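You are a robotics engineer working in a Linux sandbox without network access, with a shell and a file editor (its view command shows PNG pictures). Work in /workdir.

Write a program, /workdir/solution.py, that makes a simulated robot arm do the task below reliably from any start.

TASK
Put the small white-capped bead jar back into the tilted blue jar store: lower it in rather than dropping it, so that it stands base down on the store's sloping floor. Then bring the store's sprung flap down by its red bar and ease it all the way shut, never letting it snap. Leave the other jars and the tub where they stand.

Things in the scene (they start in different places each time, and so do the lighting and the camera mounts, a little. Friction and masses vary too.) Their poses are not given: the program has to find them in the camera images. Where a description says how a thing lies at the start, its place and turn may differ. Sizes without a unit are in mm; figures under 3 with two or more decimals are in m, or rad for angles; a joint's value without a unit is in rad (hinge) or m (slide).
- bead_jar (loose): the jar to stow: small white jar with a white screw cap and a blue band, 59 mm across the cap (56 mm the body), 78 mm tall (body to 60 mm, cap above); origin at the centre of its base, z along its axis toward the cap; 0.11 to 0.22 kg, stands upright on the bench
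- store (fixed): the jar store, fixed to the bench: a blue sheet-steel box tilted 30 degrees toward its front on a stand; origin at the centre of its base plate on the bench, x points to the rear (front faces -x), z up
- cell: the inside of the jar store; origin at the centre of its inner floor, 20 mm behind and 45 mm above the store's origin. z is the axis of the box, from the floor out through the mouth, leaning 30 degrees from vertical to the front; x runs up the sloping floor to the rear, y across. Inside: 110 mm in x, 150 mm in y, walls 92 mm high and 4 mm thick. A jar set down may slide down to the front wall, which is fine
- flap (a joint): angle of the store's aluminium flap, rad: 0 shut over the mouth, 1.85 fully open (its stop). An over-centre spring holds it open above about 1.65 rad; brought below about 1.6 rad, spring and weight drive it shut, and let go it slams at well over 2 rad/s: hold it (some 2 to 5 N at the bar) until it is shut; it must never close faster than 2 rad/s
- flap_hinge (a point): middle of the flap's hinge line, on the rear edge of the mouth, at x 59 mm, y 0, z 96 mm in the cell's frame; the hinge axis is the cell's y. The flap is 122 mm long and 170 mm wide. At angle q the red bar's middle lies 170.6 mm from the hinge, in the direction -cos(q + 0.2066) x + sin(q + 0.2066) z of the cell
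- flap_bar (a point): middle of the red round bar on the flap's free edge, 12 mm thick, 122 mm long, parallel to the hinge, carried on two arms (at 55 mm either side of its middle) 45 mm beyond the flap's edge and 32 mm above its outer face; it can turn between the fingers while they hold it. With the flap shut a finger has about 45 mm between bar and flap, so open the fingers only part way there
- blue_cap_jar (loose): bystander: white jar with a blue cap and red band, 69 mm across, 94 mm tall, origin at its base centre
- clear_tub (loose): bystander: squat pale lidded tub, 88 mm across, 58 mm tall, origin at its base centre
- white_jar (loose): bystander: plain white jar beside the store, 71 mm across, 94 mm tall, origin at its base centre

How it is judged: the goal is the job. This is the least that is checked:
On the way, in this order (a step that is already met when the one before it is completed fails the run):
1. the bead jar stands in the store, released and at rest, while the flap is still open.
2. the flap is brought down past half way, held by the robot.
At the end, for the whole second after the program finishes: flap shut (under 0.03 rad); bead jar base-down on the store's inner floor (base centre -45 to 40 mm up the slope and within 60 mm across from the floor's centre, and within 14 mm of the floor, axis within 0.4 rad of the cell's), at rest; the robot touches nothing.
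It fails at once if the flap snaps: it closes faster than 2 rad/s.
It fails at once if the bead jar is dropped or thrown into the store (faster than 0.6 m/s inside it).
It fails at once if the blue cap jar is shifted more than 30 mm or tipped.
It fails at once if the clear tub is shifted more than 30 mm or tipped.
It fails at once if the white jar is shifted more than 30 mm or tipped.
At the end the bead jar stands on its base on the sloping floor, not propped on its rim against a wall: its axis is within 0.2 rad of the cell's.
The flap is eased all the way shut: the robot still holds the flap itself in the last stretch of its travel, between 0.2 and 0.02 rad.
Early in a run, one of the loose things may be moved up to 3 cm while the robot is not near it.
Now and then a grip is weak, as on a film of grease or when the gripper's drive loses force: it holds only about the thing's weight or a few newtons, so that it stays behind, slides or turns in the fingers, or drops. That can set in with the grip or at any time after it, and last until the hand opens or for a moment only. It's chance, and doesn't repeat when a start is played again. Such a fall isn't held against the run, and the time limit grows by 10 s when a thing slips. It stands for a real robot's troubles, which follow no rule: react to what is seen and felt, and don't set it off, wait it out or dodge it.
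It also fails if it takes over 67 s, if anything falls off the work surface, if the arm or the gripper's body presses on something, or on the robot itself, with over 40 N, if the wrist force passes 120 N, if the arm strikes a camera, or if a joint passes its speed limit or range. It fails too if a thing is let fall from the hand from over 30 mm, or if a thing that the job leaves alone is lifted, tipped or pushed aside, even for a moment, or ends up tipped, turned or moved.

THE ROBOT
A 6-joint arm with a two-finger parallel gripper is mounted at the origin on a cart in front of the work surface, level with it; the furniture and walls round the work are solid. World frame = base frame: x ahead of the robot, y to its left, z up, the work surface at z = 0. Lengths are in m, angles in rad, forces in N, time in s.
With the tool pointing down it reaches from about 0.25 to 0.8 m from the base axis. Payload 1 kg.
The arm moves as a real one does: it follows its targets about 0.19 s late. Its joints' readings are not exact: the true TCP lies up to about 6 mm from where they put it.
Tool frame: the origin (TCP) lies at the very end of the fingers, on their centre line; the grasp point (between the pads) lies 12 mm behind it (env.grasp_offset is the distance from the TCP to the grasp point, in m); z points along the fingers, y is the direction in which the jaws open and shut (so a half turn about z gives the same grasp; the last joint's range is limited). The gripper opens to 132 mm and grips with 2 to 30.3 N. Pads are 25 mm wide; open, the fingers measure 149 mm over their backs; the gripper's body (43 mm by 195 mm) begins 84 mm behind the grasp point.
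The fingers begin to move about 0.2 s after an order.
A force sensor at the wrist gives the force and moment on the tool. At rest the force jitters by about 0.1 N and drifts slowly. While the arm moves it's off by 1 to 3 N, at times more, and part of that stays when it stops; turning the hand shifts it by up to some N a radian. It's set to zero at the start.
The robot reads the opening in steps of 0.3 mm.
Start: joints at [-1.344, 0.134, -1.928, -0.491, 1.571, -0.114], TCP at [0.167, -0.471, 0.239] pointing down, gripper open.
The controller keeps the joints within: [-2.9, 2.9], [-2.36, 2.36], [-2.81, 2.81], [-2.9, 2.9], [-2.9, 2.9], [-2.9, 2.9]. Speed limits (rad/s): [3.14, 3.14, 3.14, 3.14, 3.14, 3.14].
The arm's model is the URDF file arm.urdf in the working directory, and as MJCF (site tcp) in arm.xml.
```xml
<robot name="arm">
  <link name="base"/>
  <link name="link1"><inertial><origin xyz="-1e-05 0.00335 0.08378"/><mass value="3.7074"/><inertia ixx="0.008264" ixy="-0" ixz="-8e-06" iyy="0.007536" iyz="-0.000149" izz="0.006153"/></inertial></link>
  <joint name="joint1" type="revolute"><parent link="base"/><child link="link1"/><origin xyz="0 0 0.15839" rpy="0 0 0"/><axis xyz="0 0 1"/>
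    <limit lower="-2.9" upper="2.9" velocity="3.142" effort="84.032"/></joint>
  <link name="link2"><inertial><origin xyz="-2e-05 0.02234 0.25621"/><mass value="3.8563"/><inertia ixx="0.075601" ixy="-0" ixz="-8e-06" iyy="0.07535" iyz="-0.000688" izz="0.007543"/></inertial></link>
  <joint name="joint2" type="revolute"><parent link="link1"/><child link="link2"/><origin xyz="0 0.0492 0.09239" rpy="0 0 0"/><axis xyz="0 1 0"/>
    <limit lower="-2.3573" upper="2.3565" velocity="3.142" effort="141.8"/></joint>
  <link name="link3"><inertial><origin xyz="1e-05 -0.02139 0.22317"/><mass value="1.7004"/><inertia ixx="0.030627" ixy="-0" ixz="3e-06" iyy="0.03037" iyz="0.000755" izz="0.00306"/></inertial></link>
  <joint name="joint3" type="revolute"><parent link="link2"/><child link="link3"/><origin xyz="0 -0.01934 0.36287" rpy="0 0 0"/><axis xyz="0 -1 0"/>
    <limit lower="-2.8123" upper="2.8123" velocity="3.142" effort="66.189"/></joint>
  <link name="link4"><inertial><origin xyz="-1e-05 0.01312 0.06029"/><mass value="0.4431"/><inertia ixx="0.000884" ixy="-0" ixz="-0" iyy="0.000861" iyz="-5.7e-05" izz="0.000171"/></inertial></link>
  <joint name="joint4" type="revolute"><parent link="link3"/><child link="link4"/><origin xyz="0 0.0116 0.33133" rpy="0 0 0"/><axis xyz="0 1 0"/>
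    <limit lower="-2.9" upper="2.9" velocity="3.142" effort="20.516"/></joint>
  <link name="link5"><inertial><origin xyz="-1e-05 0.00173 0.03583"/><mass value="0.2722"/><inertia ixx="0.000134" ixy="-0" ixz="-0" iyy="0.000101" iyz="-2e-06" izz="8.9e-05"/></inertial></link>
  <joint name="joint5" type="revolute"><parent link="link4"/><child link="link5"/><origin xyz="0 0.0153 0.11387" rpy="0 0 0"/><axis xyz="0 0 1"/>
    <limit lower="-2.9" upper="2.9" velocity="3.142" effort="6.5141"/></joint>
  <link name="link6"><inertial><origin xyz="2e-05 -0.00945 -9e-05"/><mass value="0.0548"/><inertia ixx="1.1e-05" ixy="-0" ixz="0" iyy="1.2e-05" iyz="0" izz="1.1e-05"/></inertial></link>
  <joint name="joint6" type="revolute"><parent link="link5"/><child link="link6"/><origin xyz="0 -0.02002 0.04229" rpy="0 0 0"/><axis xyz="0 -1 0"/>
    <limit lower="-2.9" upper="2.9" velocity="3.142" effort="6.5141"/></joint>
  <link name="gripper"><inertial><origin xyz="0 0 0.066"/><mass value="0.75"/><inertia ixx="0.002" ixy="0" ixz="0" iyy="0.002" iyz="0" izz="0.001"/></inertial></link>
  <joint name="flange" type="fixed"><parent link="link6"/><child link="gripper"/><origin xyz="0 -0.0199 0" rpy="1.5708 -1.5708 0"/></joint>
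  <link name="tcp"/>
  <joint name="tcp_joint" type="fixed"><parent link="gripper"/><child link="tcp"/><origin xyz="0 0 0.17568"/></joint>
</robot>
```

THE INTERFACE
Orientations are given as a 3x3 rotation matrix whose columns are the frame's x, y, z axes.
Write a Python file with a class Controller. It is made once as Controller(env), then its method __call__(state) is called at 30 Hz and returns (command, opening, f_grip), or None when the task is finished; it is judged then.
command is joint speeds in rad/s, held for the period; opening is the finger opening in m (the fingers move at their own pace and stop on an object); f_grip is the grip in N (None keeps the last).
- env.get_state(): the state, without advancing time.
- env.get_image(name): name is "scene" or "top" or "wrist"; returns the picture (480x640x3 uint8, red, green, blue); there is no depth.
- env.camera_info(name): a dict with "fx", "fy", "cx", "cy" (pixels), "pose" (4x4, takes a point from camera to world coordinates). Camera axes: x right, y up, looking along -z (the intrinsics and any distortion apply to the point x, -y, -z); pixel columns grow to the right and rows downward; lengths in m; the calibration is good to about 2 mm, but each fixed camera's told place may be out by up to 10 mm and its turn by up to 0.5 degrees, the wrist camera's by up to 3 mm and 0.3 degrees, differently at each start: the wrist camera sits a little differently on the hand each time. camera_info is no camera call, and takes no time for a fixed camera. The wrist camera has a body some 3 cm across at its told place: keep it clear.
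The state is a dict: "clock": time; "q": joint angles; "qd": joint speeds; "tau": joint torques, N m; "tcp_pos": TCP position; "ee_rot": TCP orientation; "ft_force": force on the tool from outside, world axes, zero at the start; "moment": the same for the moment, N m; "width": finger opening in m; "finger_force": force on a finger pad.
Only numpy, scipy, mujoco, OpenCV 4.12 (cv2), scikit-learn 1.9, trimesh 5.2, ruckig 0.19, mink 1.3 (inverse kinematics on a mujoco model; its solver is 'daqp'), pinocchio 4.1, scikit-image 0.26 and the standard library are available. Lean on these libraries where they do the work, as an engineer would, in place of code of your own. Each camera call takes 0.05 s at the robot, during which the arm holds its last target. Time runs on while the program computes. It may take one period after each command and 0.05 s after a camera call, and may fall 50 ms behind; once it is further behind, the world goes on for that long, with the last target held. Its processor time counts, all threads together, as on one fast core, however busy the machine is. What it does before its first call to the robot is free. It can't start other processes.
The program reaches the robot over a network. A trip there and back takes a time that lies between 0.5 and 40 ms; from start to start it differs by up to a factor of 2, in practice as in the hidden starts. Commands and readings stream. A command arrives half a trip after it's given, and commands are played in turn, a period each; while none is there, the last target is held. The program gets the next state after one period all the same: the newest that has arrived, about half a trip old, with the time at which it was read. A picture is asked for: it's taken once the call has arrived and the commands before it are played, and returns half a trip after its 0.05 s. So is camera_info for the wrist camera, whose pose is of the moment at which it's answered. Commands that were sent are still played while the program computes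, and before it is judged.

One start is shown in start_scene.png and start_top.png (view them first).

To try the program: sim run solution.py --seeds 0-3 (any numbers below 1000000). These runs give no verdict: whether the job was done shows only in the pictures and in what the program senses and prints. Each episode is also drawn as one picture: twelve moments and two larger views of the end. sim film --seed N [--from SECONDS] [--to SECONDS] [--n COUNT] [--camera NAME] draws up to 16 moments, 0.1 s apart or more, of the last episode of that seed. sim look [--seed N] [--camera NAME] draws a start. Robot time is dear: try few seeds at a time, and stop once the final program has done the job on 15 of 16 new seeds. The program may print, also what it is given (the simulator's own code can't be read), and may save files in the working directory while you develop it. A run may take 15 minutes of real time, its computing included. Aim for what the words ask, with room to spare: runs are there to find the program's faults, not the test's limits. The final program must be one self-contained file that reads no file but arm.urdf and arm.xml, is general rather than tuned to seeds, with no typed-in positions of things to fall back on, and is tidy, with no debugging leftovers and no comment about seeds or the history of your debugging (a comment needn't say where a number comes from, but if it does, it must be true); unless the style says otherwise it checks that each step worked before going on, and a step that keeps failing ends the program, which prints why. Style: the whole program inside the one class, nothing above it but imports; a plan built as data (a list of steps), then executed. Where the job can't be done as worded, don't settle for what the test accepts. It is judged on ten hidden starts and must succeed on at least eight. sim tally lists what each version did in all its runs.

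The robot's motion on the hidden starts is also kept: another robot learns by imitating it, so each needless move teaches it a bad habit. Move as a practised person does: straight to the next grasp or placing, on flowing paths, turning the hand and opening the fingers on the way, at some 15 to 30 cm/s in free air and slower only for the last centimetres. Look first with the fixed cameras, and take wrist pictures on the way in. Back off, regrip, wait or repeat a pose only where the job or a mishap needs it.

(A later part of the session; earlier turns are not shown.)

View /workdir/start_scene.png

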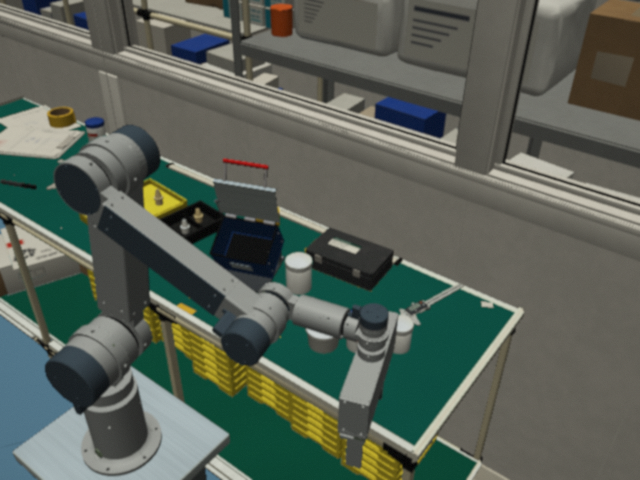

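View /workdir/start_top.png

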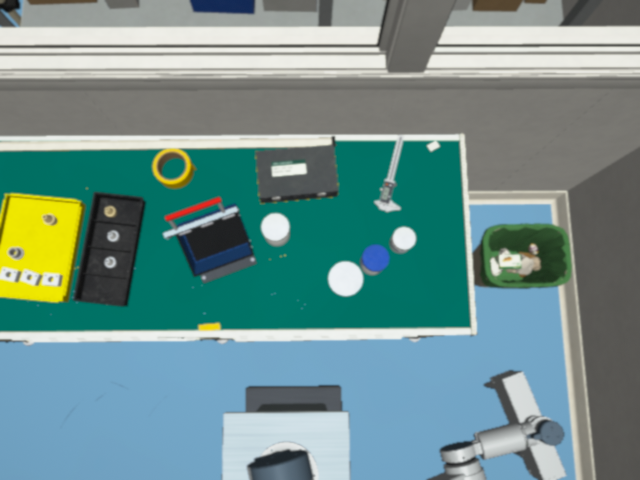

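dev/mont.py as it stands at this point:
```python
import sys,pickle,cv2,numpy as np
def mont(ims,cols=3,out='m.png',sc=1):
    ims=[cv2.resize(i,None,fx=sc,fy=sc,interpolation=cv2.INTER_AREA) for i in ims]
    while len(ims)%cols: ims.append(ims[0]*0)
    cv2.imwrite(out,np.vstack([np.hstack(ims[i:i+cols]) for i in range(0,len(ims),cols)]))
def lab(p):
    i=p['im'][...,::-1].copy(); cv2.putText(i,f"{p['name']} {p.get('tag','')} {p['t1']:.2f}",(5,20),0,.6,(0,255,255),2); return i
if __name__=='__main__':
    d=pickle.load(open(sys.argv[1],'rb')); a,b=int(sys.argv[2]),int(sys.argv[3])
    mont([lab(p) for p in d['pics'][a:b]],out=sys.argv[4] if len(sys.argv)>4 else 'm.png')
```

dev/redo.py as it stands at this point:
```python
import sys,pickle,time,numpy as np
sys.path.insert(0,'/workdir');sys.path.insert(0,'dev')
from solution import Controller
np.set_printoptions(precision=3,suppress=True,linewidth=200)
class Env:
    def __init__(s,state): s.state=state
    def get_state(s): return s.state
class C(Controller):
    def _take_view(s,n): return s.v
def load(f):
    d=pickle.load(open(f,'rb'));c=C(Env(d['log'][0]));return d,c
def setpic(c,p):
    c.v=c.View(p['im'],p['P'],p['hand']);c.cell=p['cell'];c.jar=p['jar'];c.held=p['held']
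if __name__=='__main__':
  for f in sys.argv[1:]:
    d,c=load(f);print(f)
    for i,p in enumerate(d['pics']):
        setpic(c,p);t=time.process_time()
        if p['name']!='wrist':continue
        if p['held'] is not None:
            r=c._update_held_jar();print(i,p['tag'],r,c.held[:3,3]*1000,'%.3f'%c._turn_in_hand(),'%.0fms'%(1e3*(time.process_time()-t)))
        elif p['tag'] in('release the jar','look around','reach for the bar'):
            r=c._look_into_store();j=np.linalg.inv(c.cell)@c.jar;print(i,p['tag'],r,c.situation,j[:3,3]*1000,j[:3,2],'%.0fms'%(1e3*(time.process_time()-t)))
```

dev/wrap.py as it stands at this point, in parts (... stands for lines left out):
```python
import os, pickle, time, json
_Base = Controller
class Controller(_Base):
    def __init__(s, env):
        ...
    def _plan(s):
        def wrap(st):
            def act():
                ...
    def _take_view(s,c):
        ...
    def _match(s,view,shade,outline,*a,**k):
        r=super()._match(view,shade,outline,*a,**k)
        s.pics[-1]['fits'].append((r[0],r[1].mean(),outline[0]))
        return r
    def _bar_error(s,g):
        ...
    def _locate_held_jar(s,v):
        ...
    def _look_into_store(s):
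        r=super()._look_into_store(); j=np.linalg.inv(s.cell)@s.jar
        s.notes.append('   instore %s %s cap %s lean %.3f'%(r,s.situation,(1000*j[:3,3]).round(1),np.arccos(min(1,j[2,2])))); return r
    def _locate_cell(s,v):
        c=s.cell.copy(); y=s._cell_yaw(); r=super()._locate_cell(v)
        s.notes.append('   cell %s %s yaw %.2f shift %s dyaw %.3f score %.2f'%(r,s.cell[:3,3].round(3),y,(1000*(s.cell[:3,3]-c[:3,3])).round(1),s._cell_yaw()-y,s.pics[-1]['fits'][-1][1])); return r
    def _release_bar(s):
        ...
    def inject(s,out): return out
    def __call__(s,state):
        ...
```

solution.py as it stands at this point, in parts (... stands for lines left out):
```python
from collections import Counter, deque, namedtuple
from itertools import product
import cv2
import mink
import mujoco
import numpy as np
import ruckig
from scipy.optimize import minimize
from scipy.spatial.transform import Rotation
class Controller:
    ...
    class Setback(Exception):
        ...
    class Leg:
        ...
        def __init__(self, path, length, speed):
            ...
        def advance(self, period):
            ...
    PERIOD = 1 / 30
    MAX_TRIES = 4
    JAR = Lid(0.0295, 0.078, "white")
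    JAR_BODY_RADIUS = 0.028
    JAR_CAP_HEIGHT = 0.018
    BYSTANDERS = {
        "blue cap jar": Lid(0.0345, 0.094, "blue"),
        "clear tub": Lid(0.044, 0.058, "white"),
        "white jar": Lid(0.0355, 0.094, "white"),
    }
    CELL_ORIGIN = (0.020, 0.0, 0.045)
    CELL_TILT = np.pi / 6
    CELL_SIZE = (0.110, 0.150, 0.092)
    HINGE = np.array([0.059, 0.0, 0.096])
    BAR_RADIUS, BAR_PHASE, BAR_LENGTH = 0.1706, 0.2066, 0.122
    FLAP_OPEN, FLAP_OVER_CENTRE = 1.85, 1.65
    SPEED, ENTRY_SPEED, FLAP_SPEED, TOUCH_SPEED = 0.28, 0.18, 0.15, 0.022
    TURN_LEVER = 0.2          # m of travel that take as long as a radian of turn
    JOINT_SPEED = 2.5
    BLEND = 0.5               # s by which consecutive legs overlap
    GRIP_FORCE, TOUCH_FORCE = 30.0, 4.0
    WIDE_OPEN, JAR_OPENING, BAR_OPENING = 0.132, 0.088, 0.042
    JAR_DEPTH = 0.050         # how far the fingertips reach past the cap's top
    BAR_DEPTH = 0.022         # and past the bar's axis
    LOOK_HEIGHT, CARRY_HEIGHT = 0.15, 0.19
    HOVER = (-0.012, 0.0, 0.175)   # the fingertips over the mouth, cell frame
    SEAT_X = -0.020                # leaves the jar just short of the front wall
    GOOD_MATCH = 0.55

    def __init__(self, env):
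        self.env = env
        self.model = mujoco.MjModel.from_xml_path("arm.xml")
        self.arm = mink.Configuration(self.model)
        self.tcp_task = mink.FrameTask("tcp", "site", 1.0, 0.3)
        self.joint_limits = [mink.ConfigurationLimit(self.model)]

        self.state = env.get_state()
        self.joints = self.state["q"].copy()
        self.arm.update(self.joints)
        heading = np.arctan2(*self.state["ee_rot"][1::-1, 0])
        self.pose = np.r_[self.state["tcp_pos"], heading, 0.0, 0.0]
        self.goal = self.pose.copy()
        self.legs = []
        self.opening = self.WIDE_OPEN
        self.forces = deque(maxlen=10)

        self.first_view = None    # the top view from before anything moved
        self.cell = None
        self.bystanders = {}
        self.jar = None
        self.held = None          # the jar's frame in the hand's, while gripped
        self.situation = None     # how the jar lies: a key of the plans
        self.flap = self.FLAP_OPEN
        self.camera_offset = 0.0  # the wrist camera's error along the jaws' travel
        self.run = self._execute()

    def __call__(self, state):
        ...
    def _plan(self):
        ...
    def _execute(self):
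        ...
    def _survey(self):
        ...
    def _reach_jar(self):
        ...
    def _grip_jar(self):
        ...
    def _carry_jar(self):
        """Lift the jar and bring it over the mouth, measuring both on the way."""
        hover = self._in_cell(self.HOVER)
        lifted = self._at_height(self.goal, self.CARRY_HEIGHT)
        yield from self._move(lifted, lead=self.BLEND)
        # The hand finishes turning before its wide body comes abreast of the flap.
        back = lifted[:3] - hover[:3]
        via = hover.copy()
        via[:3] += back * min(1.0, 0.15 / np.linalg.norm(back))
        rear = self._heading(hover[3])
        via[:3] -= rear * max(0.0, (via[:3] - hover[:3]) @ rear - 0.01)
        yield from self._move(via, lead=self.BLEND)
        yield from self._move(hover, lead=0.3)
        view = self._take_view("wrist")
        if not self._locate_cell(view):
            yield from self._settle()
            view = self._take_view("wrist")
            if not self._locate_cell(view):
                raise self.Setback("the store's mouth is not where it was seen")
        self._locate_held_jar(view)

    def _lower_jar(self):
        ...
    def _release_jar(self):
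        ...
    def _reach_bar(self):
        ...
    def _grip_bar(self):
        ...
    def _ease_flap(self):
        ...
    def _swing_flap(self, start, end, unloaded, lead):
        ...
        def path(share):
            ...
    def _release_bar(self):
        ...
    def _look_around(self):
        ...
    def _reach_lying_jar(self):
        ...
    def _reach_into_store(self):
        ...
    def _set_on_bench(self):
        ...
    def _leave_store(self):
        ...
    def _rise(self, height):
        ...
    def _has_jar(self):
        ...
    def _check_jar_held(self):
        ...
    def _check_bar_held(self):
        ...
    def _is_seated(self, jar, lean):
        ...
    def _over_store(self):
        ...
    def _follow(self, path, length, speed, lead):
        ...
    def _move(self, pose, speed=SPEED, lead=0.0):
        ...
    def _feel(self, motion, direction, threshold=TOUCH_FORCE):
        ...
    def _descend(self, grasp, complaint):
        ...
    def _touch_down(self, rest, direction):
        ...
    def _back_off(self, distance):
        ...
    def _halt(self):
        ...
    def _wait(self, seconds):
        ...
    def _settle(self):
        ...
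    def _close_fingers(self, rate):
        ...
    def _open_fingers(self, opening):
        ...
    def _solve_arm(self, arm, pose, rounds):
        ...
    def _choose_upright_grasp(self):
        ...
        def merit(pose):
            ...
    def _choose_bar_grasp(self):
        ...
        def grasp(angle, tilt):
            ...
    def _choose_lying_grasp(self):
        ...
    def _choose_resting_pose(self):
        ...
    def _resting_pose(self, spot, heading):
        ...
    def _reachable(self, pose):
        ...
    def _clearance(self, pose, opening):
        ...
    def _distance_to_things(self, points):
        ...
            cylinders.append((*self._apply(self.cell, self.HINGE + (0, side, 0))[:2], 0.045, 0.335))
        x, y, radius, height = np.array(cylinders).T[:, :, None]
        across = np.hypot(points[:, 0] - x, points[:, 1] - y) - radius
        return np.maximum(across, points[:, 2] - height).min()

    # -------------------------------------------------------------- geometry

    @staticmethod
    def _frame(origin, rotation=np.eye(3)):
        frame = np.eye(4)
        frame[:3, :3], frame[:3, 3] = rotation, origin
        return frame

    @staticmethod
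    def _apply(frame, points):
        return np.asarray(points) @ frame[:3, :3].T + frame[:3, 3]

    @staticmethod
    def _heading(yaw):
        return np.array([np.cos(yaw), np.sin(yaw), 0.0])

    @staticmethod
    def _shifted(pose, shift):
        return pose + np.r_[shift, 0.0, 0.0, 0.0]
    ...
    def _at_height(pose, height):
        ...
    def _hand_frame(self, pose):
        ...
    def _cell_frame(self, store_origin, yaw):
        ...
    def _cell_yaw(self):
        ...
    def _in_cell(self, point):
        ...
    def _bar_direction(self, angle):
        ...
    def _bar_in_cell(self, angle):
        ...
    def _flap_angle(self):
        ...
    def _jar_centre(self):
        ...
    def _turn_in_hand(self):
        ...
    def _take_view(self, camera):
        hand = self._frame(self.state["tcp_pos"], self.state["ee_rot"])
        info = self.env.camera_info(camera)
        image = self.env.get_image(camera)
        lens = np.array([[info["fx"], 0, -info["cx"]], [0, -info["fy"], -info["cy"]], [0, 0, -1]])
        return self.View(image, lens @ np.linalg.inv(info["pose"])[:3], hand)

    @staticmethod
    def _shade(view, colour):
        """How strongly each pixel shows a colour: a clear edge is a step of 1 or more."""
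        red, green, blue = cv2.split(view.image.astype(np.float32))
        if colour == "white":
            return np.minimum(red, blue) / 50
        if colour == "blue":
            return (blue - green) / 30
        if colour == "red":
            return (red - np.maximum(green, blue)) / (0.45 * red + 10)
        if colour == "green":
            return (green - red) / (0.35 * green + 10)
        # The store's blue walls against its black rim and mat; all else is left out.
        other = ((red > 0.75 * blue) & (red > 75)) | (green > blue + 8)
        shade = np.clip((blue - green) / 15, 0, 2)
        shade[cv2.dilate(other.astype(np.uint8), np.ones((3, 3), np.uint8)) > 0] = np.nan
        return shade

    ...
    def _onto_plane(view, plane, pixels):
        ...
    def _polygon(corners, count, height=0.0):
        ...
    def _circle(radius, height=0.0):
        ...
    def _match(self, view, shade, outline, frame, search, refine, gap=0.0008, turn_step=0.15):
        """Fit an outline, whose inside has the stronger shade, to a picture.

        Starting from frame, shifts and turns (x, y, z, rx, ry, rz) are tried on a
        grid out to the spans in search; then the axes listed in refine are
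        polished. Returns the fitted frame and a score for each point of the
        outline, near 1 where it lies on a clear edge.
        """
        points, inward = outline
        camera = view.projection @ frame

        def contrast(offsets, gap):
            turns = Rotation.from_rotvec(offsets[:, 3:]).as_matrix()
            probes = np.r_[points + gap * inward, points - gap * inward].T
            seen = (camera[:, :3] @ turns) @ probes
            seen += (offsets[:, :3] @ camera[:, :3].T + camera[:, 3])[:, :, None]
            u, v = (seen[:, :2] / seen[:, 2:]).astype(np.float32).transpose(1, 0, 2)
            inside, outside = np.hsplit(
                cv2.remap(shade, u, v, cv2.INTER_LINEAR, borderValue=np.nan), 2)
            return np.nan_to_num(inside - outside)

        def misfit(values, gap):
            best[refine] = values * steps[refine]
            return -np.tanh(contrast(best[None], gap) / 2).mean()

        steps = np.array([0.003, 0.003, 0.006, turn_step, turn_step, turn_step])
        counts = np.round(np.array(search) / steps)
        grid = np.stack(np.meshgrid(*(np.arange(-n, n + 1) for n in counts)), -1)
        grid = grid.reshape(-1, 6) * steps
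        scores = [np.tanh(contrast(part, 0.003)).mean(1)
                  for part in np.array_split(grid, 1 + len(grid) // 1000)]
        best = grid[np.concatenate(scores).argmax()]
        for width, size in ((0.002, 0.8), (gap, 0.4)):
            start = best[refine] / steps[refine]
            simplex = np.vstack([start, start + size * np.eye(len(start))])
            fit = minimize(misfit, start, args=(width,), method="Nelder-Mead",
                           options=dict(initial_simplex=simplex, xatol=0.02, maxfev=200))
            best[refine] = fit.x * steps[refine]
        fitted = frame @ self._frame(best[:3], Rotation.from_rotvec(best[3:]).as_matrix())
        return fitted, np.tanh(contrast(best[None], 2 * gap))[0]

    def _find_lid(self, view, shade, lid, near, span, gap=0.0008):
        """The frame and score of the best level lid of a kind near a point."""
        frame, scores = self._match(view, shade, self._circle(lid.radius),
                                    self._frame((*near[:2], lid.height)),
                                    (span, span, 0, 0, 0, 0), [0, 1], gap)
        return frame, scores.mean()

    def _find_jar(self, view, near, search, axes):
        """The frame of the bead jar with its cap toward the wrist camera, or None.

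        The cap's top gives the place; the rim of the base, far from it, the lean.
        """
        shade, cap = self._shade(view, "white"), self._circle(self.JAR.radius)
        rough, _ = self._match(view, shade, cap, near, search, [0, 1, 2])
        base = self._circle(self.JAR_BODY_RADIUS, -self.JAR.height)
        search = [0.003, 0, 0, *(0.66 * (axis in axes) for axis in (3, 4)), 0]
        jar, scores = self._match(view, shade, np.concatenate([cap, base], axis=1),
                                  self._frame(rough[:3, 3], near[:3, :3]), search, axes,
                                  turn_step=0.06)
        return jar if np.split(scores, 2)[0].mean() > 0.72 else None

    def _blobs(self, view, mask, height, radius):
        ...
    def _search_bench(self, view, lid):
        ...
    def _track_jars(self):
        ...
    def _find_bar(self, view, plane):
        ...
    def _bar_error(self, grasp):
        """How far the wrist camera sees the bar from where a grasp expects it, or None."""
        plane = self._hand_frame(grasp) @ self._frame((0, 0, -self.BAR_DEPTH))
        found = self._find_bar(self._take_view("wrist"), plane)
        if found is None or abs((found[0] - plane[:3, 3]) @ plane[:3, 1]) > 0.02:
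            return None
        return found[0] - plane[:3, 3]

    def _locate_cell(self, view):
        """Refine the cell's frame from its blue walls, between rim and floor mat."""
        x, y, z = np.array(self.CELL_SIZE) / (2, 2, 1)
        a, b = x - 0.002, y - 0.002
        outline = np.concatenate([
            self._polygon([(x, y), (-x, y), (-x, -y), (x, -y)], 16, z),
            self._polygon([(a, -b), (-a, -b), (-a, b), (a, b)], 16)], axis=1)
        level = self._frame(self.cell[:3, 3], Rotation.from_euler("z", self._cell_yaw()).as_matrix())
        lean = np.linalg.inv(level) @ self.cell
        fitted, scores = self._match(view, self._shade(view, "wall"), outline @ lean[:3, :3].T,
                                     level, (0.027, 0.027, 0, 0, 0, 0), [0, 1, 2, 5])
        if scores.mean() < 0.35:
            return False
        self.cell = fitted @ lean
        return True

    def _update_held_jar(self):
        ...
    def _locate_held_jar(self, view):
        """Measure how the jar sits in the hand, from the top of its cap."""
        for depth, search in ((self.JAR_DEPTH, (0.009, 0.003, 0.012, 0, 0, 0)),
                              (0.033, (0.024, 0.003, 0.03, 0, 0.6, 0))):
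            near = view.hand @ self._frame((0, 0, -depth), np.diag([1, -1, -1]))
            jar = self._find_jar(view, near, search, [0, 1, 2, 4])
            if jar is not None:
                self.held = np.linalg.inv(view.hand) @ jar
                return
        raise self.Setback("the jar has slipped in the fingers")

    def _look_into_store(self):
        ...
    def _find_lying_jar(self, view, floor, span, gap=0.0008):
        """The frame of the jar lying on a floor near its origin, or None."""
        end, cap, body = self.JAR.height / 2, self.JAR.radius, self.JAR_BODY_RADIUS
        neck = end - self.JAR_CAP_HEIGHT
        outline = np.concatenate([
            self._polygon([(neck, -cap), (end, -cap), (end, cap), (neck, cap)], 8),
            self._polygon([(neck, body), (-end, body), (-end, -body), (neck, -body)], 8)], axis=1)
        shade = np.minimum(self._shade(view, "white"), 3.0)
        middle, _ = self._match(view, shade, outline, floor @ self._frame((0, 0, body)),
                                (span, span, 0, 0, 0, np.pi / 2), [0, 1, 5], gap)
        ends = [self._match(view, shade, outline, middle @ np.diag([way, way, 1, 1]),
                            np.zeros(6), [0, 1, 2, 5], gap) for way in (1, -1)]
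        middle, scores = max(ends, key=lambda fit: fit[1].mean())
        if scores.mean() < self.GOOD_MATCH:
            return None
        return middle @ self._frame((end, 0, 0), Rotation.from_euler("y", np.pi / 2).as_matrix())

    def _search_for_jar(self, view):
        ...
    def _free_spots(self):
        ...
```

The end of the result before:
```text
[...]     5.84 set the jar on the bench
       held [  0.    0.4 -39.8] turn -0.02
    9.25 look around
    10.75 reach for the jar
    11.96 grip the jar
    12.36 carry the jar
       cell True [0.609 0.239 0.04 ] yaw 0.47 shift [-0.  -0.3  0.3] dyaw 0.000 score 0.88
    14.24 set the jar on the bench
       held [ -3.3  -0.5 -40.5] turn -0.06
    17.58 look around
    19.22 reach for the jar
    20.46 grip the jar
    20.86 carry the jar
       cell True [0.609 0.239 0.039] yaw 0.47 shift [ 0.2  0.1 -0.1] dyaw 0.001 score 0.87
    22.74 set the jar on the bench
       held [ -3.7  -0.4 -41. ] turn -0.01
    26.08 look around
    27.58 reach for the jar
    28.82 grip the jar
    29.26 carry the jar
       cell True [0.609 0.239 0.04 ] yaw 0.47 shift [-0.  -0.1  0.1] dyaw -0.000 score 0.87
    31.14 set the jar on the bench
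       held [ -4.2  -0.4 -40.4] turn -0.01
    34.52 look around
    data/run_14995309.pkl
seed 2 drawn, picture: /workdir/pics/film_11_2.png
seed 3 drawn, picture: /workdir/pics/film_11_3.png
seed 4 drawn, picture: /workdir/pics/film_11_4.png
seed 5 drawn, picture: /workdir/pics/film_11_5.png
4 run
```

```bash
cd /workdir; python - <<'E'
import sys,pickle,cv2,numpy as np
sys.path.insert(0,'dev')
from mont import mont,lab
out=[]
for f,ids in[('14974275',[2,3,4]),('14996597',[2,3,8]),('14995309',[2,3,7])]:
  d=pickle.load(open(f'data/run_{f}.pkl','rb'))
  for i in ids:
    p=d['pics'][i];im=lab(p);print(f,i,[(round(x[1],2)) for x in p['fits']])
    for fr,sc,pts in p['fits']:
        w=(pts@fr[:3,:3].T+fr[:3,3])@p['P'][:,:3].T+p['P'][:,3];uv=w[:,:2]/w[:,2:]
        for u in uv: cv2.circle(im,(int(round(u[0])),int(round(u[1]))),1,(0,0,255) if len(pts)!=47 else (0,200,0),-1)
    out.append(im)
mont(out)
E
```

View /workdir/m.png

```text
14974275 2 [np.float32(0.56), np.float32(0.92), np.float32(0.7)]
14974275 3 [np.float32(0.91), np.float32(0.7)]
14974275 4 [np.float32(0.96), np.float32(0.74)]
14996597 2 [np.float32(0.55), np.float32(0.67), np.float32(0.59)]
14996597 3 [np.float32(0.66), np.float32(0.57), np.float32(0.65), np.float32(0.57)]
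14996597 8 [np.float32(0.86), np.float32(0.71), np.float32(0.58), np.float32(0.67), np.float32(0.58)]
14995309 2 [np.float32(0.78), np.float32(0.45), np.float32(0.45), np.float32(0.68), np.float32(0.49)]
14995309 3 [np.float32(0.53), np.float32(0.44), np.float32(0.68), np.float32(0.44)]
14995309 7 [np.float32(0.88), np.float32(0.65), np.float32(0.47), np.float32(0.49), np.float32(0.59)]
```

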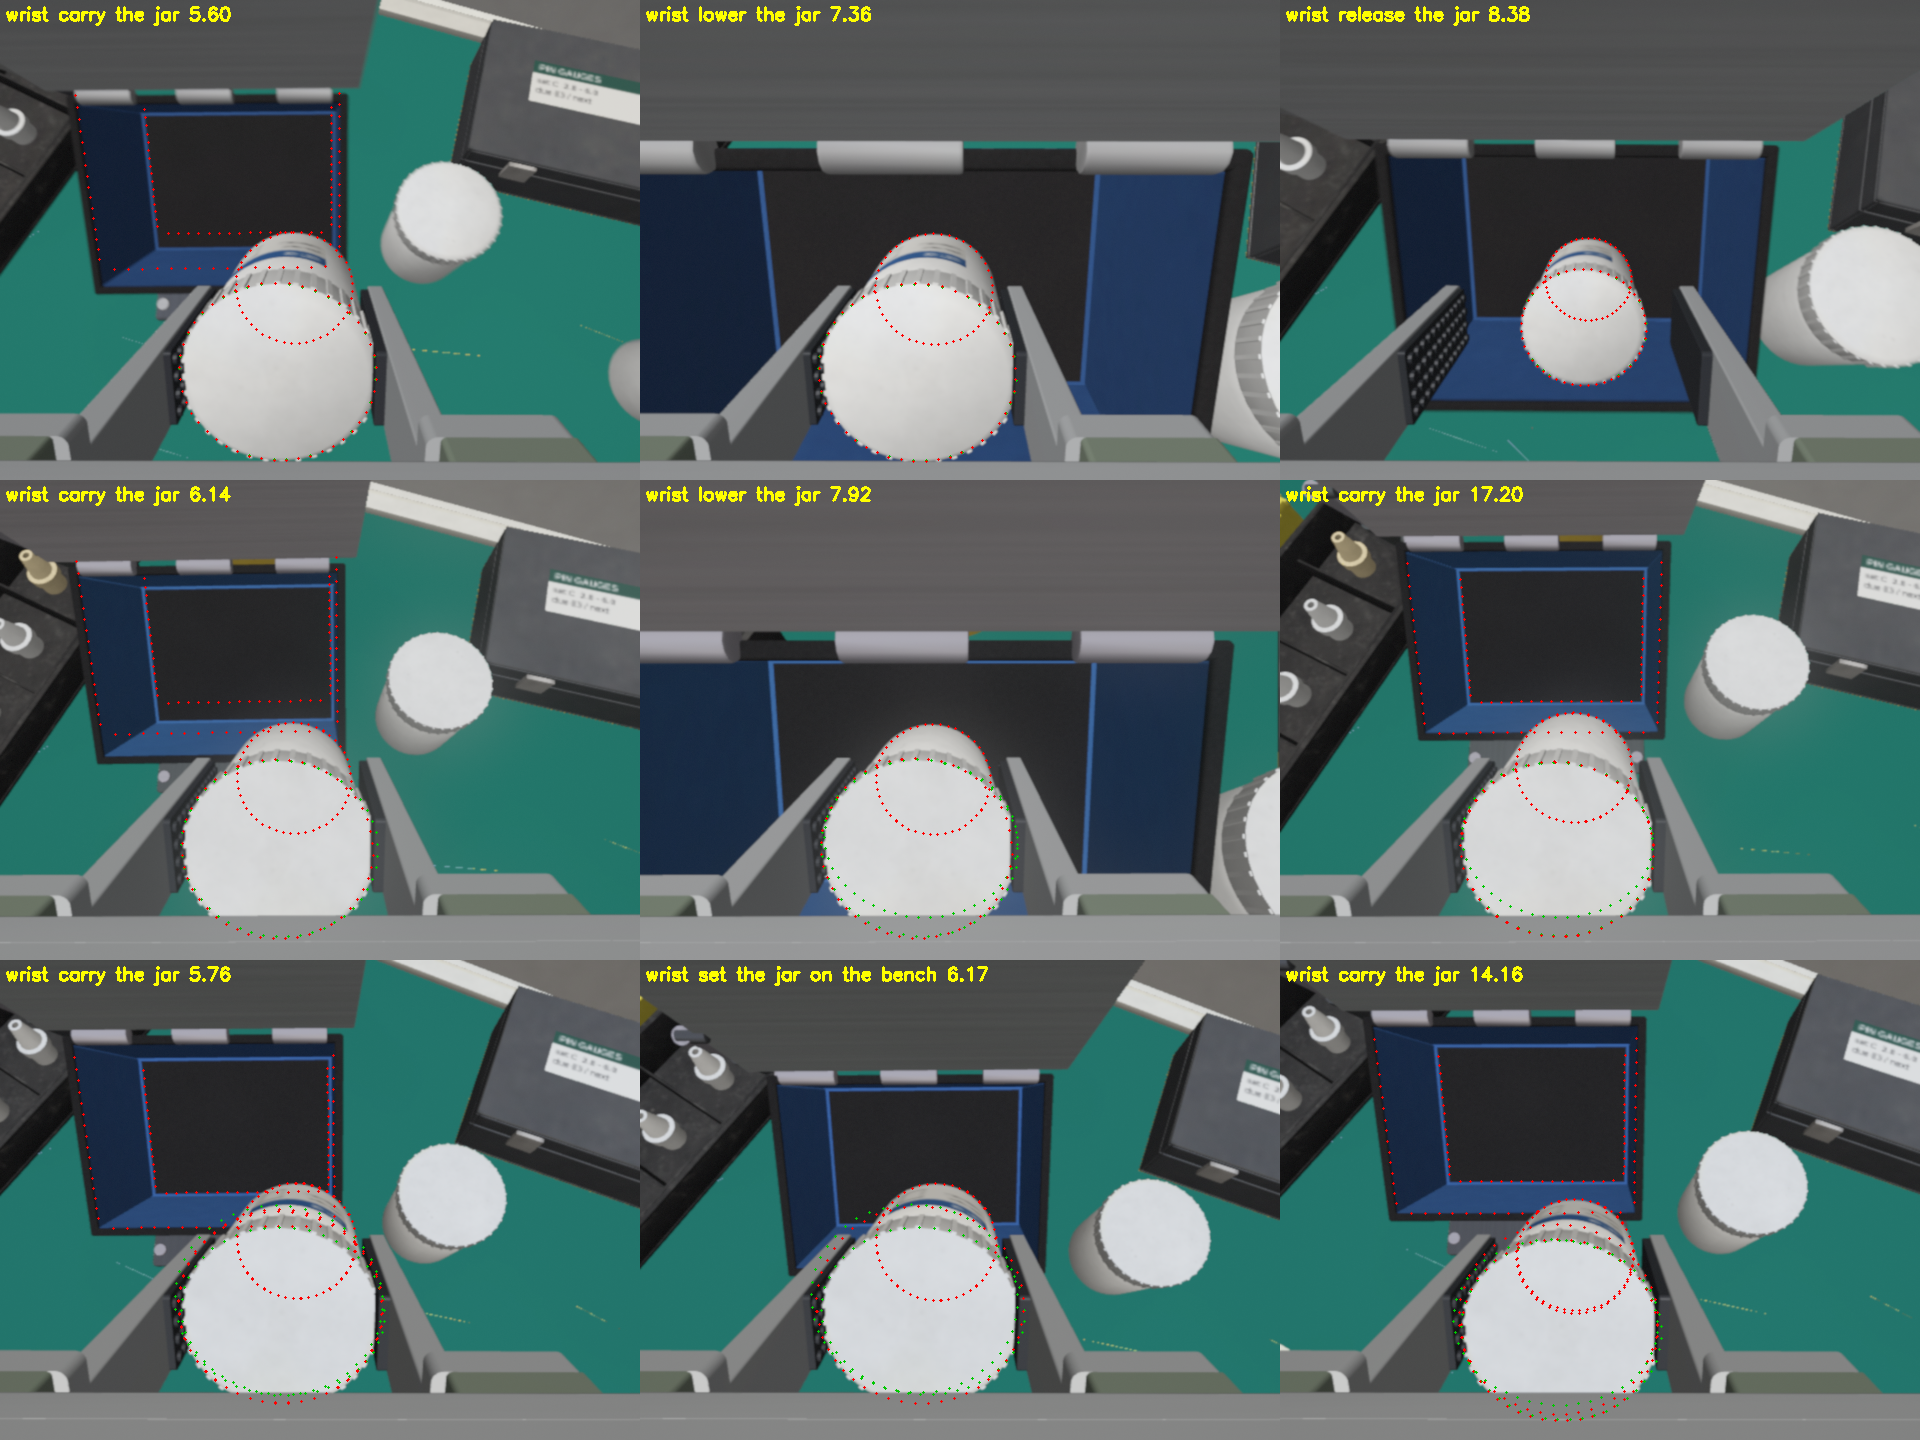

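```bash
cd /workdir; python - <<'E'
s=open('solution.py').read()
def rep(a,b,n=1):
    global s
    assert s.count(a)>=1,a
    s=s.replace(a,b)
rep('''        hand = self._frame(self.state["tcp_pos"], self.state["ee_rot"])
        info = self.env.camera_info(camera)
''','''        info = self.env.camera_info(camera)
''')
rep('''        return self.View(image, lens @ np.linalg.inv(info["pose"])[:3], hand)

    @staticmethod
    def _shade(view, colour):
        """How strongly each pixel shows a colour: a clear edge is a step of 1 or more."""
        red, green, blue = cv2.split(view.image.astype(np.float32))
''','''        hand = info["pose"] @ self.hand_in_camera if camera == "wrist" else None
        return self.View(image, lens @ np.linalg.inv(info["pose"])[:3], hand)

    def _shade(self, view, colour):
        """How strongly each pixel shows a colour, or NaN where the hand is in the way.

        A clear edge is a step of 1 or more.
        """
        image = view.image.astype(np.float32)
        if view.hand is not None:
            _, row, depth = view.projection @ view.hand @ (*self.PALM_EDGE, 1.0)
            image[int(row / depth):] = np.nan
        red, green, blue = cv2.split(image)
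''')
rep('''    GOOD_MATCH = 0.55
''','''    PALM_EDGE = (0.026, 0.0, -0.0955)   # the wrist camera cannot see past this
    GOOD_MATCH = 0.55
''')
rep('''        self.arm.update(self.joints)
''','''        self.arm.update(self.joints)
        hand = self._frame(self.state["tcp_pos"], self.state["ee_rot"])
        self.hand_in_camera = np.linalg.inv(env.camera_info("wrist")["pose"]) @ hand
''')
rep('''        other = ((red > 0.75 * blue) & (red > 75)) | (green > blue + 8)
''','''        other = (red > 0.75 * blue) & (red > 75)
''')
rep("black rim and mat; all else is left out.","black rim and mat; pale things are left out.")
rep('''            return np.nan_to_num(inside - outside)

        def misfit(values, gap):
            best[refine] = values * steps[refine]
            return -np.tanh(contrast(best[None], gap) / 2).mean()
''','''            return inside - outside

        def misfit(values, gap):
            best[refine] = values * steps[refine]
            return -np.nansum(np.tanh(contrast(best[None], gap) / 2)) / len(points)
''')
rep("scores = [np.tanh(contrast(part, 0.003)).mean(1)","scores = [np.nansum(np.tanh(contrast(part, 0.003)), axis=1)")
rep("near 1 where it lies on a clear edge.","near 1 where it lies on a clear edge and NaN where it is hidden.")
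rep('''    def _find_lid(self''','''    @staticmethod
    def _quality(scores):
        """The mean score of the points in view, lowered if over a third are hidden."""
        return np.nansum(scores) / max(np.isfinite(scores).sum(), len(scores) * 2 / 3)

    def _find_lid(self''')
rep("return frame, scores.mean()","return frame, self._quality(scores)")
rep("np.split(scores, 2)[0].mean() > 0.72","self._quality(np.split(scores, 2)[0]) > 0.7")
rep("if scores.mean() < 0.35:","if self._quality(scores) < self.GOOD_MATCH:")
rep("key=lambda fit: fit[1].mean())","key=lambda fit: self._quality(fit[1]))")
rep("if scores.mean() < self.GOOD_MATCH:","if self._quality(scores) < self.GOOD_MATCH:")
rep('''            self._polygon([(x, y), (-x, y), (-x, -y), (x, -y)], 16, z),
            self._polygon([(a, -b), (-a, -b), (-a, b), (a, b)], 16)], axis=1)''','''            self._polygon([(x, y), (-x, y), (-x, -y), (x, -y)], 10, z),
            self._polygon([(-x, y), (-x, -y)], 15, z),
            self._polygon([(a, -b), (-a, -b), (-a, b), (a, b), (a, -b)], 10),
            self._polygon([(-a, -b), (-a, b)], 15)], axis=1)''')
rep("level, (0.027, 0.027, 0, 0, 0, 0), [0, 1, 2, 5])","level, (span, span, 0.006, 0, 0, 0), [0, 1, 2, 5])")
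rep("def _locate_cell(self, view):","def _locate_cell(self, view, span=0.03):")
rep('''        view = self._take_view("wrist")
        for cap, search''','''        view = self._take_view("wrist")
        self._locate_cell(view, 0.015)
        for cap, search''')
open('solution.py','w').write(s)

s=open('dev/redo.py').read()
rep("    def get_state(s): return s.state","    def get_state(s): return s.state\n    def camera_info(s,n): return dict(pose=np.eye(4))")
rep("class C(Controller):","class C(Controller):\n    def _quality(s,x):\n        s.q=Controller._quality(x);return s.q")
rep("p['P'],p['hand']);","p['P'],p['hand'] if p['name']=='wrist' else None);")
rep("        if p['held'] is not None:","""        if p['tag'] in('carry the jar','release the jar'):
            if p['tag'][0]=='c': c.cell=d['pics'][1]['cell'].copy()
            r=c._locate_cell(c.v);print(i,'      cell',r,c.cell[:3,3]*1000,'%.3f %.2f %.0fms'%(c._cell_yaw(),c.q,1e3*(time.process_time()-t)));t=time.process_time()
        if p['held'] is not None:""")
rep("'%.3f'%c._turn_in_hand()","'%.3f q%.2f'%(c._turn_in_hand(),c.q)")
rep("('release the jar','look around','reach for the bar')","('release the jar',)")
rep("j[:3,2],","j[:3,2],'q%.2f'%c.q,")
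open('dev/redo.py','w').write(s)
s=open('dev/wrap.py').read()
rep("r[1].mean()","s._quality(r[1])");rep("def _locate_cell(s,v):","def _locate_cell(s,v,*a):");rep("super()._locate_cell(v)","super()._locate_cell(v,*a)")
open('dev/wrap.py','w').write(s)
E
OMP_NUM_THREADS=1 python dev/redo.py data/run_*.pkl; python -c "
import pickle,numpy as np
p=pickle.load(open('data/run_14996597.pkl','rb'))['pics'][3];w=p['P']@p['hand']@[.026,0,-.0955,1];print(w/w[2])"
```

```text
data/run_14786906.pkl
2       cell True [614.672 276.765  38.498] 0.872 0.95 19ms
2 carry the jar True [ -2.924  -3.274 -37.253] -0.017 q0.84 15ms
3 lower the jar True [ -2.726  -3.336 -37.568] -0.036 q0.81 15ms
4       cell True [615.048 277.225  36.769] 0.871 0.90 12ms
4 release the jar True stowed [-25.334  -2.214  78.826] [ 0.018 -0.004  1.   ] q0.94 37ms
data/run_14807772.pkl
2       cell True [626.54  265.226  39.536] 0.313 0.84 17ms
2 carry the jar True [ -3.432  -0.212 -34.324] -0.079 q0.87 17ms
3 lower the jar True [ -3.51   -0.161 -34.393] -0.066 q0.85 42ms
4       cell True [626.325 264.563  39.534] 0.315 0.90 13ms
4 release the jar True stowed [-25.928  -0.744  78.206] [ 0.005 -0.002  1.   ] q0.93 34ms
6 set the jar on the bench True [  4.824   0.172 -40.488] -0.014 q0.89 42ms
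7 set the jar on the bench True [  4.905   0.187 -40.645] -0.016 q0.89 42ms
10       cell True [626.85  265.05   39.669] 0.316 0.96 15ms
10 carry the jar False [ -0.  -0. -47.] -0.000 q0.40 43ms
11 lower the jar False [ -3.422  -0.277 -38.767] -0.035 q0.64 44ms
12       cell True [626.299 264.592  39.553] 0.315 0.90 13ms
12 release the jar True stowed [-26.059  -1.012  77.682] [ 0.007 -0.005  1.   ] q0.93 34ms
14 set the jar on the bench True [  9.887  -0.654 -39.027] -0.081 q0.72 17ms
15 set the jar on the bench True [  9.051   0.125 -39.35 ] -0.082 q0.71 17ms
data/run_14970747.pkl
2       cell True [583.673 173.724  40.646] 0.652 0.96 16ms
2 carry the jar True [  0.903  -1.519 -40.475] -0.007 q0.86 14ms
3 lower the jar True [  0.805  -1.394 -40.215] -0.010 q0.87 14ms
4       cell True [583.296 173.099  40.892] 0.652 0.88 16ms
4 release the jar True stowed [-26.198  -1.255  77.442] [ 0.012 -0.006  1.   ] q0.96 32ms
data/run_14974275.pkl
2       cell True [612.784 233.044  37.538] 0.352 0.94 13ms
2 carry the jar True [ -2.86   -2.816 -38.757] -0.007 q0.85 17ms
3 lower the jar True [ -3.977  -1.034 -39.529] -0.019 q0.79 17ms
4       cell True [610.735 231.38   39.698] 0.353 0.56 12ms
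4 release the jar True stowed [-25.472  -1.75   78.369] [ 0.022 -0.006  1.   ] q0.95 35ms
data/run_14995309.pkl
2       cell True [608.798 239.114  38.852] 0.469 0.95 18ms
2 carry the jar True [  0.62   -0.466 -38.732] -0.016 q0.87 14ms
3 set the jar on the bench True [  0.592  -0.454 -38.662] -0.015 q0.87 16ms
4 set the jar on the bench True [ -0.246   0.429 -38.445] -0.016 q0.92 17ms
7       cell True [608.83  238.771  39.129] 0.468 0.94 14ms
7 carry the jar True [  1.486  -0.651 -38.203] -0.131 q0.71 19ms
8 set the jar on the bench True [  1.43   -0.645 -38.078] -0.131 q0.70 19ms
9 set the jar on the bench True [ -3.86   -0.627 -38.801] -0.057 q0.86 17ms
12       cell True [608.918 238.916  39.099] 0.471 0.94 14ms
12 carry the jar True [ -2.708   0.057 -43.563] -0.022 q0.72 16ms
13 set the jar on the bench True [ -2.776   0.095 -43.276] -0.022 q0.72 16ms
14 set the jar on the bench True [ -4.145  -0.484 -39.281] -0.012 q0.85 16ms
17       cell True [608.907 238.906  39.122] 0.471 0.94 16ms
17 carry the jar True [ -4.489  -0.529 -39.083] -0.014 q0.81 17ms
18 set the jar on the bench True [ -4.208  -0.836 -38.828] -0.014 q0.81 16ms
19 set the jar on the bench True [ -4.672  -0.523 -38.65 ] -0.012 q0.85 18ms
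data/run_14996597.pkl
2       cell True [645.869 259.092  37.023] 0.353 0.95 14ms
2 carry the jar True [ -4.92   -1.971 -35.254] -0.082 q0.76 22ms
3 lower the jar True [ -4.907  -1.935 -35.179] -0.090 q0.74 19ms
4 set the jar on the bench True [ -4.925  -1.906 -35.086] -0.090 q0.75 22ms
5 set the jar on the bench True [ -5.889  -1.337 -35.593] -0.096 q0.83 20ms
8       cell True [646.061 258.717  37.095] 0.353 0.94 13ms
8 carry the jar True [ -4.495  -1.431 -37.328] -0.013 q0.76 17ms
9 set the jar on the bench True [ -4.456  -1.362 -37.558] -0.012 q0.76 15ms
10 set the jar on the bench True [ -4.601  -1.34  -37.487] -0.011 q0.84 16ms
13       cell True [646.111 258.662  37.336] 0.353 0.94 13ms
13 carry the jar True [ -4.127  -1.281 -37.941] -0.015 q0.76 16ms
14 set the jar on the bench True [ -4.026  -1.239 -38.278] -0.017 q0.76 12ms
15 set the jar on the bench True [ -4.276  -1.26  -37.668] -0.012 q0.84 15ms
18       cell True [646.052 258.716  37.274] 0.350 0.94 14ms
18 carry the jar True [ -2.835  -2.246 -36.268] -0.010 q0.83 19ms
19 set the jar on the bench True [ -4.492  -1.341 -37.229] -0.010 q0.76 18ms
20 set the jar on the bench True [ -4.583  -1.331 -37.117] -0.010 q0.84 18ms
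[244.01715101 395.01258307   1.        ]
```

```bash
cd /workdir; sed -i 's/PALM_EDGE = (0.026, 0.0, -0.0955)/PALM_EDGE = (0.025, 0.0, -0.102) /' solution.py; OMP_NUM_THREADS=1 python dev/redo.py data/run_*.pkl | grep -v cell; python - <<'E'
import sys,cv2,numpy as np
sys.path.insert(0,'dev')
from redo import *
from mont import mont
out=[]
for f,i in[('data/run_14807772.pkl',10),('data/run_14995309.pkl',7),('data/run_14996597.pkl',3)]:
    d,c=load(f);p=d['pics'][i];setpic(c,p);c._update_held_jar();j=p['hand']@c.held
    im=cv2.resize(p['im'][210:470,160:420,::-1],None,fx=2.5,fy=2.5)
    pts=np.r_[c._circle(.0295)[0],c._circle(.028,-.078)[0]];w=c._apply(j,pts)@p['P'][:,:3].T+p['P'][:,3]
    for u in (w[:,:2]/w[:,2:]-(160,210)+.5)*2.5: cv2.circle(im,(int(u[0]),int(u[1])),2,(0,0,255),-1)
    out.append(im)
mont(out)
E
```

View /workdir/m.png

```text
data/run_14786906.pkl
2 carry the jar True [ -2.797  -3.243 -38.271] -0.016 q0.95 16ms
3 lower the jar True [ -2.513  -3.267 -38.625] -0.036 q0.95 15ms
4 release the jar True stowed [-25.334  -2.214  78.826] [ 0.018 -0.004  1.   ] q0.94 36ms
data/run_14807772.pkl
2 carry the jar True [ -3.068  -0.194 -35.577] -0.079 q0.95 19ms
3 lower the jar True [ -3.191  -0.153 -35.577] -0.067 q0.94 18ms
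4 release the jar True stowed [-25.928  -0.744  78.206] [ 0.005 -0.002  1.   ] q0.93 33ms
6 set the jar on the bench False [ 11.655  -6.664 -48.616] -0.308 q0.60 44ms
7 set the jar on the bench True [  4.984  -1.133 -39.081] -0.019 q0.86 46ms
10 carry the jar True [ -3.27   -0.287 -38.506] -0.033 q0.94 20ms
11 lower the jar True [ -3.054  -0.284 -38.466] -0.045 q0.94 19ms
12 release the jar True stowed [-26.059  -1.012  77.682] [ 0.007 -0.005  1.   ] q0.93 36ms
14 set the jar on the bench True [  5.122  -0.163 -40.997] -0.015 q0.95 23ms
15 set the jar on the bench False [ 10.751  -1.14  -40.816] -0.417 q0.62 43ms
data/run_14970747.pkl
2 carry the jar True [  1.207  -1.375 -41.569] -0.009 q0.95 16ms
3 lower the jar True [  1.202  -1.362 -41.652] -0.012 q0.95 17ms
4 release the jar True stowed [-26.198  -1.255  77.442] [ 0.012 -0.006  1.   ] q0.96 33ms
data/run_14974275.pkl
2 carry the jar True [ -2.521  -2.786 -40.329] -0.011 q0.92 20ms
3 lower the jar True [ -3.539  -0.985 -41.098] -0.021 q0.92 17ms
4 release the jar True stowed [-25.276  -1.766  78.631] [ 0.024 -0.007  1.   ] q0.95 35ms
data/run_14995309.pkl
2 carry the jar True [  0.848  -0.473 -39.83 ] -0.015 q0.95 40ms
3 set the jar on the bench False [  0.  -0. -50.] -0.000 q0.52 43ms
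4 set the jar on the bench True [  0.004   0.415 -39.752] -0.017 q0.99 17ms
7 carry the jar True [ -3.337  -0.5   -40.213] -0.063 q0.97 43ms
8 set the jar on the bench True [ -3.218  -0.503 -40.439] -0.064 q0.97 46ms
9 set the jar on the bench True [ -3.344  -0.512 -40.215] -0.060 q0.99 18ms
12 carry the jar True [ -3.733  -0.398 -40.403] -0.017 q0.96 18ms
13 set the jar on the bench True [ -3.768  -0.423 -40.391] -0.016 q0.96 18ms
14 set the jar on the bench True [ -3.811  -0.412 -40.306] -0.013 q0.99 17ms
17 carry the jar True [ -4.157  -0.422 -40.305] -0.015 q0.95 15ms
18 set the jar on the bench True [ -3.822  -0.722 -40.219] -0.017 q0.95 19ms
19 set the jar on the bench True [ -4.245  -0.455 -40.047] -0.014 q0.99 18ms
data/run_14996597.pkl
2 carry the jar True [ -4.172  -1.556 -37.927] -0.082 q0.93 16ms
3 lower the jar True [ -4.235  -1.681 -37.609] -0.092 q0.90 18ms
4 set the jar on the bench True [ -4.054  -1.486 -38.032] -0.096 q0.93 18ms
5 set the jar on the bench True [ -5.286  -1.048 -37.657] -0.099 q0.97 17ms
8 carry the jar True [ -4.164  -1.32  -38.91 ] -0.013 q0.91 17ms
9 set the jar on the bench True [ -4.255  -1.235 -38.743] -0.012 q0.91 17ms
10 set the jar on the bench True [ -4.246  -1.247 -38.743] -0.012 q0.98 14ms
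13 carry the jar True [ -4.023  -1.242 -38.349] -0.016 q0.90 16ms
14 set the jar on the bench True [ -3.991  -1.257 -38.58 ] -0.016 q0.90 20ms
15 set the jar on the bench True [ -4.141  -1.201 -38.245] -0.012 q0.97 14ms
18 carry the jar True [ -2.692  -2.193 -37.192] -0.009 q0.91 20ms
19 set the jar on the bench True [ -4.014  -0.926 -39.317] -0.011 q0.90 18ms
20 set the jar on the bench True [ -4.362  -1.302 -37.781] -0.010 q0.97 19ms
```

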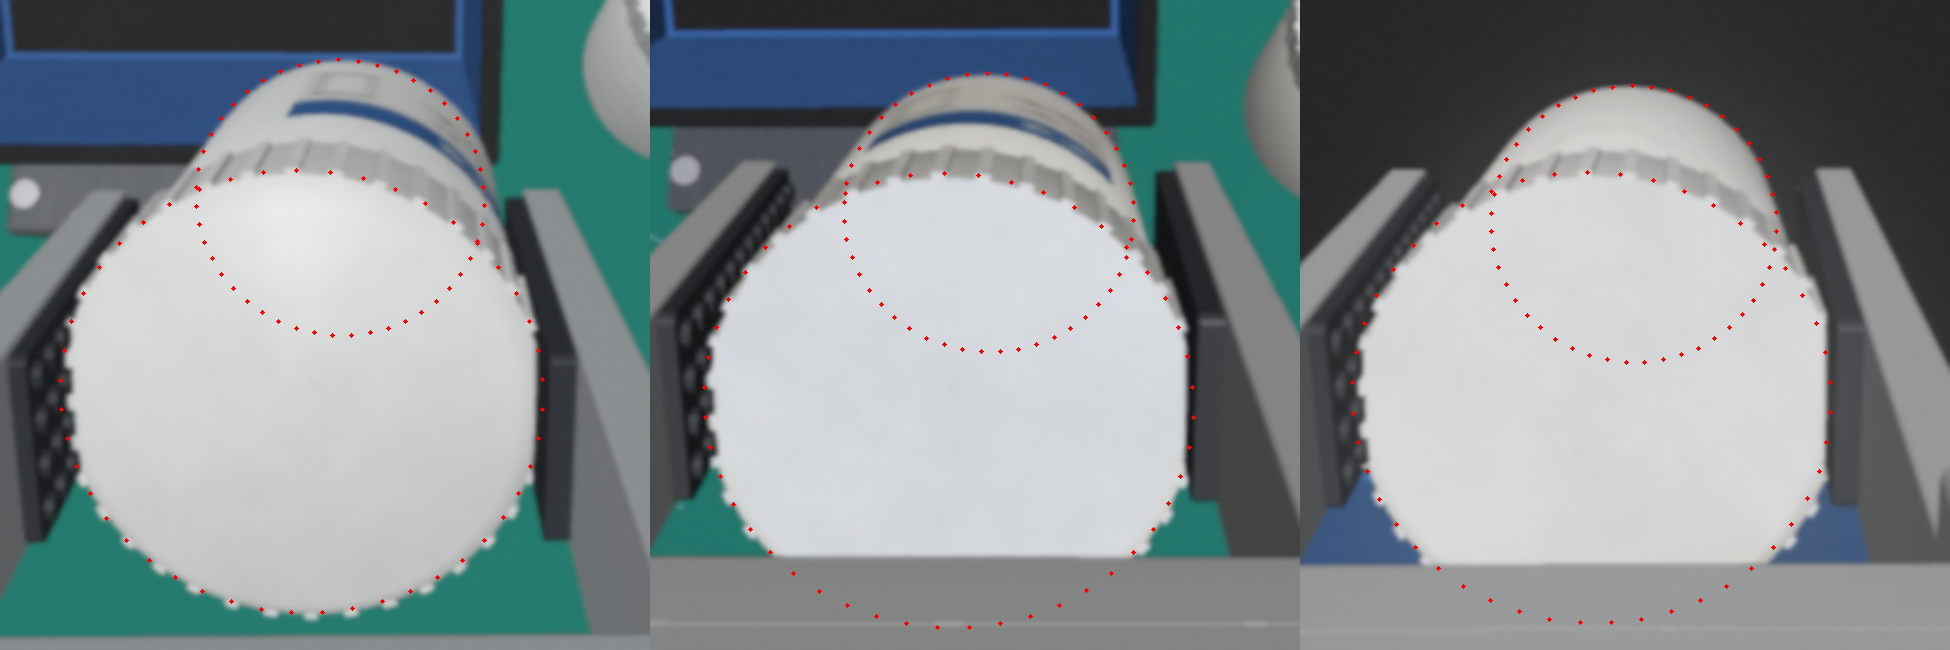

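```bash
cd /workdir; python - <<'E'
s=open('solution.py').read()
def rep(a,b,n=1):
    global s
    assert s.count(a)>=1,a
    s=s.replace(a,b)
rep('''        rough, _ = self._match(view, shade, cap, near, search, [0, 1, 2])
''','''        brightest = np.maximum(shade - 0.68 * np.nanpercentile(shade[::8, ::8], 99), 0)
        rough, _ = self._match(view, brightest, cap, near, search, [0, 1, 2])
''')
rep("self._quality(np.split(scores, 2)[0]) > 0.7","self._quality(np.split(scores, 2)[0]) > 0.75")
rep("((self.JAR_DEPTH, (0.009, 0.003, 0.012, 0, 0, 0)),","((self.JAR_DEPTH - 0.006, (0.012, 0.003, 0.012, 0, 0, 0)),")
open('solution.py','w').write(s)
E
OMP_NUM_THREADS=1 python dev/redo.py data/run_*.pkl | grep -v cell
```

```text
data/run_14786906.pkl
2 carry the jar True [ -2.906  -3.215 -38.124] -0.016 q0.95 17ms
3 lower the jar True [ -2.802  -3.243 -38.105] -0.034 q0.95 18ms
4 release the jar True stowed [-25.322  -2.187  78.755] [ 0.02  -0.004  1.   ] q0.94 35ms
data/run_14807772.pkl
2 carry the jar True [ -2.957  -0.124 -35.818] -0.080 q0.95 18ms
3 lower the jar True [ -3.044  -0.175 -35.793] -0.068 q0.93 18ms
4 release the jar True stowed [-25.878  -0.762  78.161] [ 0.006 -0.003  1.   ] q0.93 40ms
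6 set the jar on the bench True [  4.898   0.17  -40.667] -0.015 q0.92 21ms
7 set the jar on the bench True [  4.836   0.178 -40.592] -0.015 q0.92 22ms
10 carry the jar True [ -3.311  -0.327 -38.385] -0.035 q0.94 21ms
11 lower the jar True [ -3.175  -0.389 -38.003] -0.045 q0.94 20ms
12 release the jar True stowed [-25.835  -1.043  78.15 ] [ 0.01  -0.006  1.   ] q0.93 36ms
14 set the jar on the bench True [  5.191  -0.133 -41.05 ] -0.015 q0.94 20ms
15 set the jar on the bench True [  4.242   0.817 -41.355] -0.015 q0.94 45ms
data/run_14970747.pkl
2 carry the jar True [  1.183  -1.369 -41.548] -0.007 q0.95 20ms
3 lower the jar True [  1.245  -1.353 -41.686] -0.013 q0.95 16ms
4 release the jar True stowed [-26.082  -1.299  77.679] [ 0.013 -0.007  1.   ] q0.96 36ms
data/run_14974275.pkl
2 carry the jar True [ -2.567  -2.785 -40.242] -0.009 q0.92 17ms
3 lower the jar True [ -3.919  -0.994 -40.492] -0.017 q0.92 16ms
4 release the jar True stowed [-25.512  -1.771  78.139] [ 0.023 -0.007  1.   ] q0.95 37ms
data/run_14995309.pkl
2 carry the jar True [  0.927  -0.435 -39.843] -0.016 q0.95 17ms
3 set the jar on the bench True [  0.876  -0.423 -39.799] -0.017 q0.95 17ms
4 set the jar on the bench True [ -0.036   0.416 -39.672] -0.016 q0.99 17ms
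7 carry the jar True [ -3.304  -0.514 -40.274] -0.063 q0.97 40ms
8 set the jar on the bench True [ -3.284  -0.494 -40.272] -0.063 q0.97 49ms
9 set the jar on the bench True [ -3.346  -0.509 -40.177] -0.060 q0.99 19ms
12 carry the jar True [ -3.701  -0.385 -40.445] -0.017 q0.96 18ms
13 set the jar on the bench True [ -3.784  -0.414 -40.368] -0.016 q0.96 17ms
14 set the jar on the bench True [ -3.832  -0.412 -40.254] -0.013 q0.99 18ms
17 carry the jar True [ -4.108  -0.406 -40.409] -0.015 q0.95 17ms
18 set the jar on the bench True [ -3.818  -0.72  -40.297] -0.015 q0.95 14ms
19 set the jar on the bench True [ -4.221  -0.465 -40.128] -0.015 q0.99 17ms
data/run_14996597.pkl
2 carry the jar True [ -4.086  -1.487 -38.2  ] -0.083 q0.93 18ms
3 lower the jar True [ -4.197  -1.668 -37.606] -0.092 q0.90 21ms
4 set the jar on the bench True [ -4.019  -1.462 -38.094] -0.096 q0.93 17ms
5 set the jar on the bench True [ -5.124  -1.091 -38.047] -0.100 q0.97 24ms
8 carry the jar True [ -4.247  -1.274 -38.701] -0.012 q0.91 17ms
9 set the jar on the bench True [ -4.179  -1.265 -38.902] -0.013 q0.91 18ms
10 set the jar on the bench True [ -4.291  -1.245 -38.674] -0.012 q0.98 18ms
13 carry the jar True [ -3.973  -1.255 -38.568] -0.016 q0.90 15ms
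14 set the jar on the bench True [ -4.035  -1.244 -38.452] -0.016 q0.90 20ms
15 set the jar on the bench True [ -4.133  -1.208 -38.267] -0.012 q0.97 18ms
18 carry the jar True [ -2.697  -2.191 -37.201] -0.009 q0.91 18ms
19 set the jar on the bench True [ -4.051  -0.92  -39.253] -0.010 q0.89 17ms
20 set the jar on the bench True [ -4.401  -1.292 -37.858] -0.010 q0.97 17ms
```

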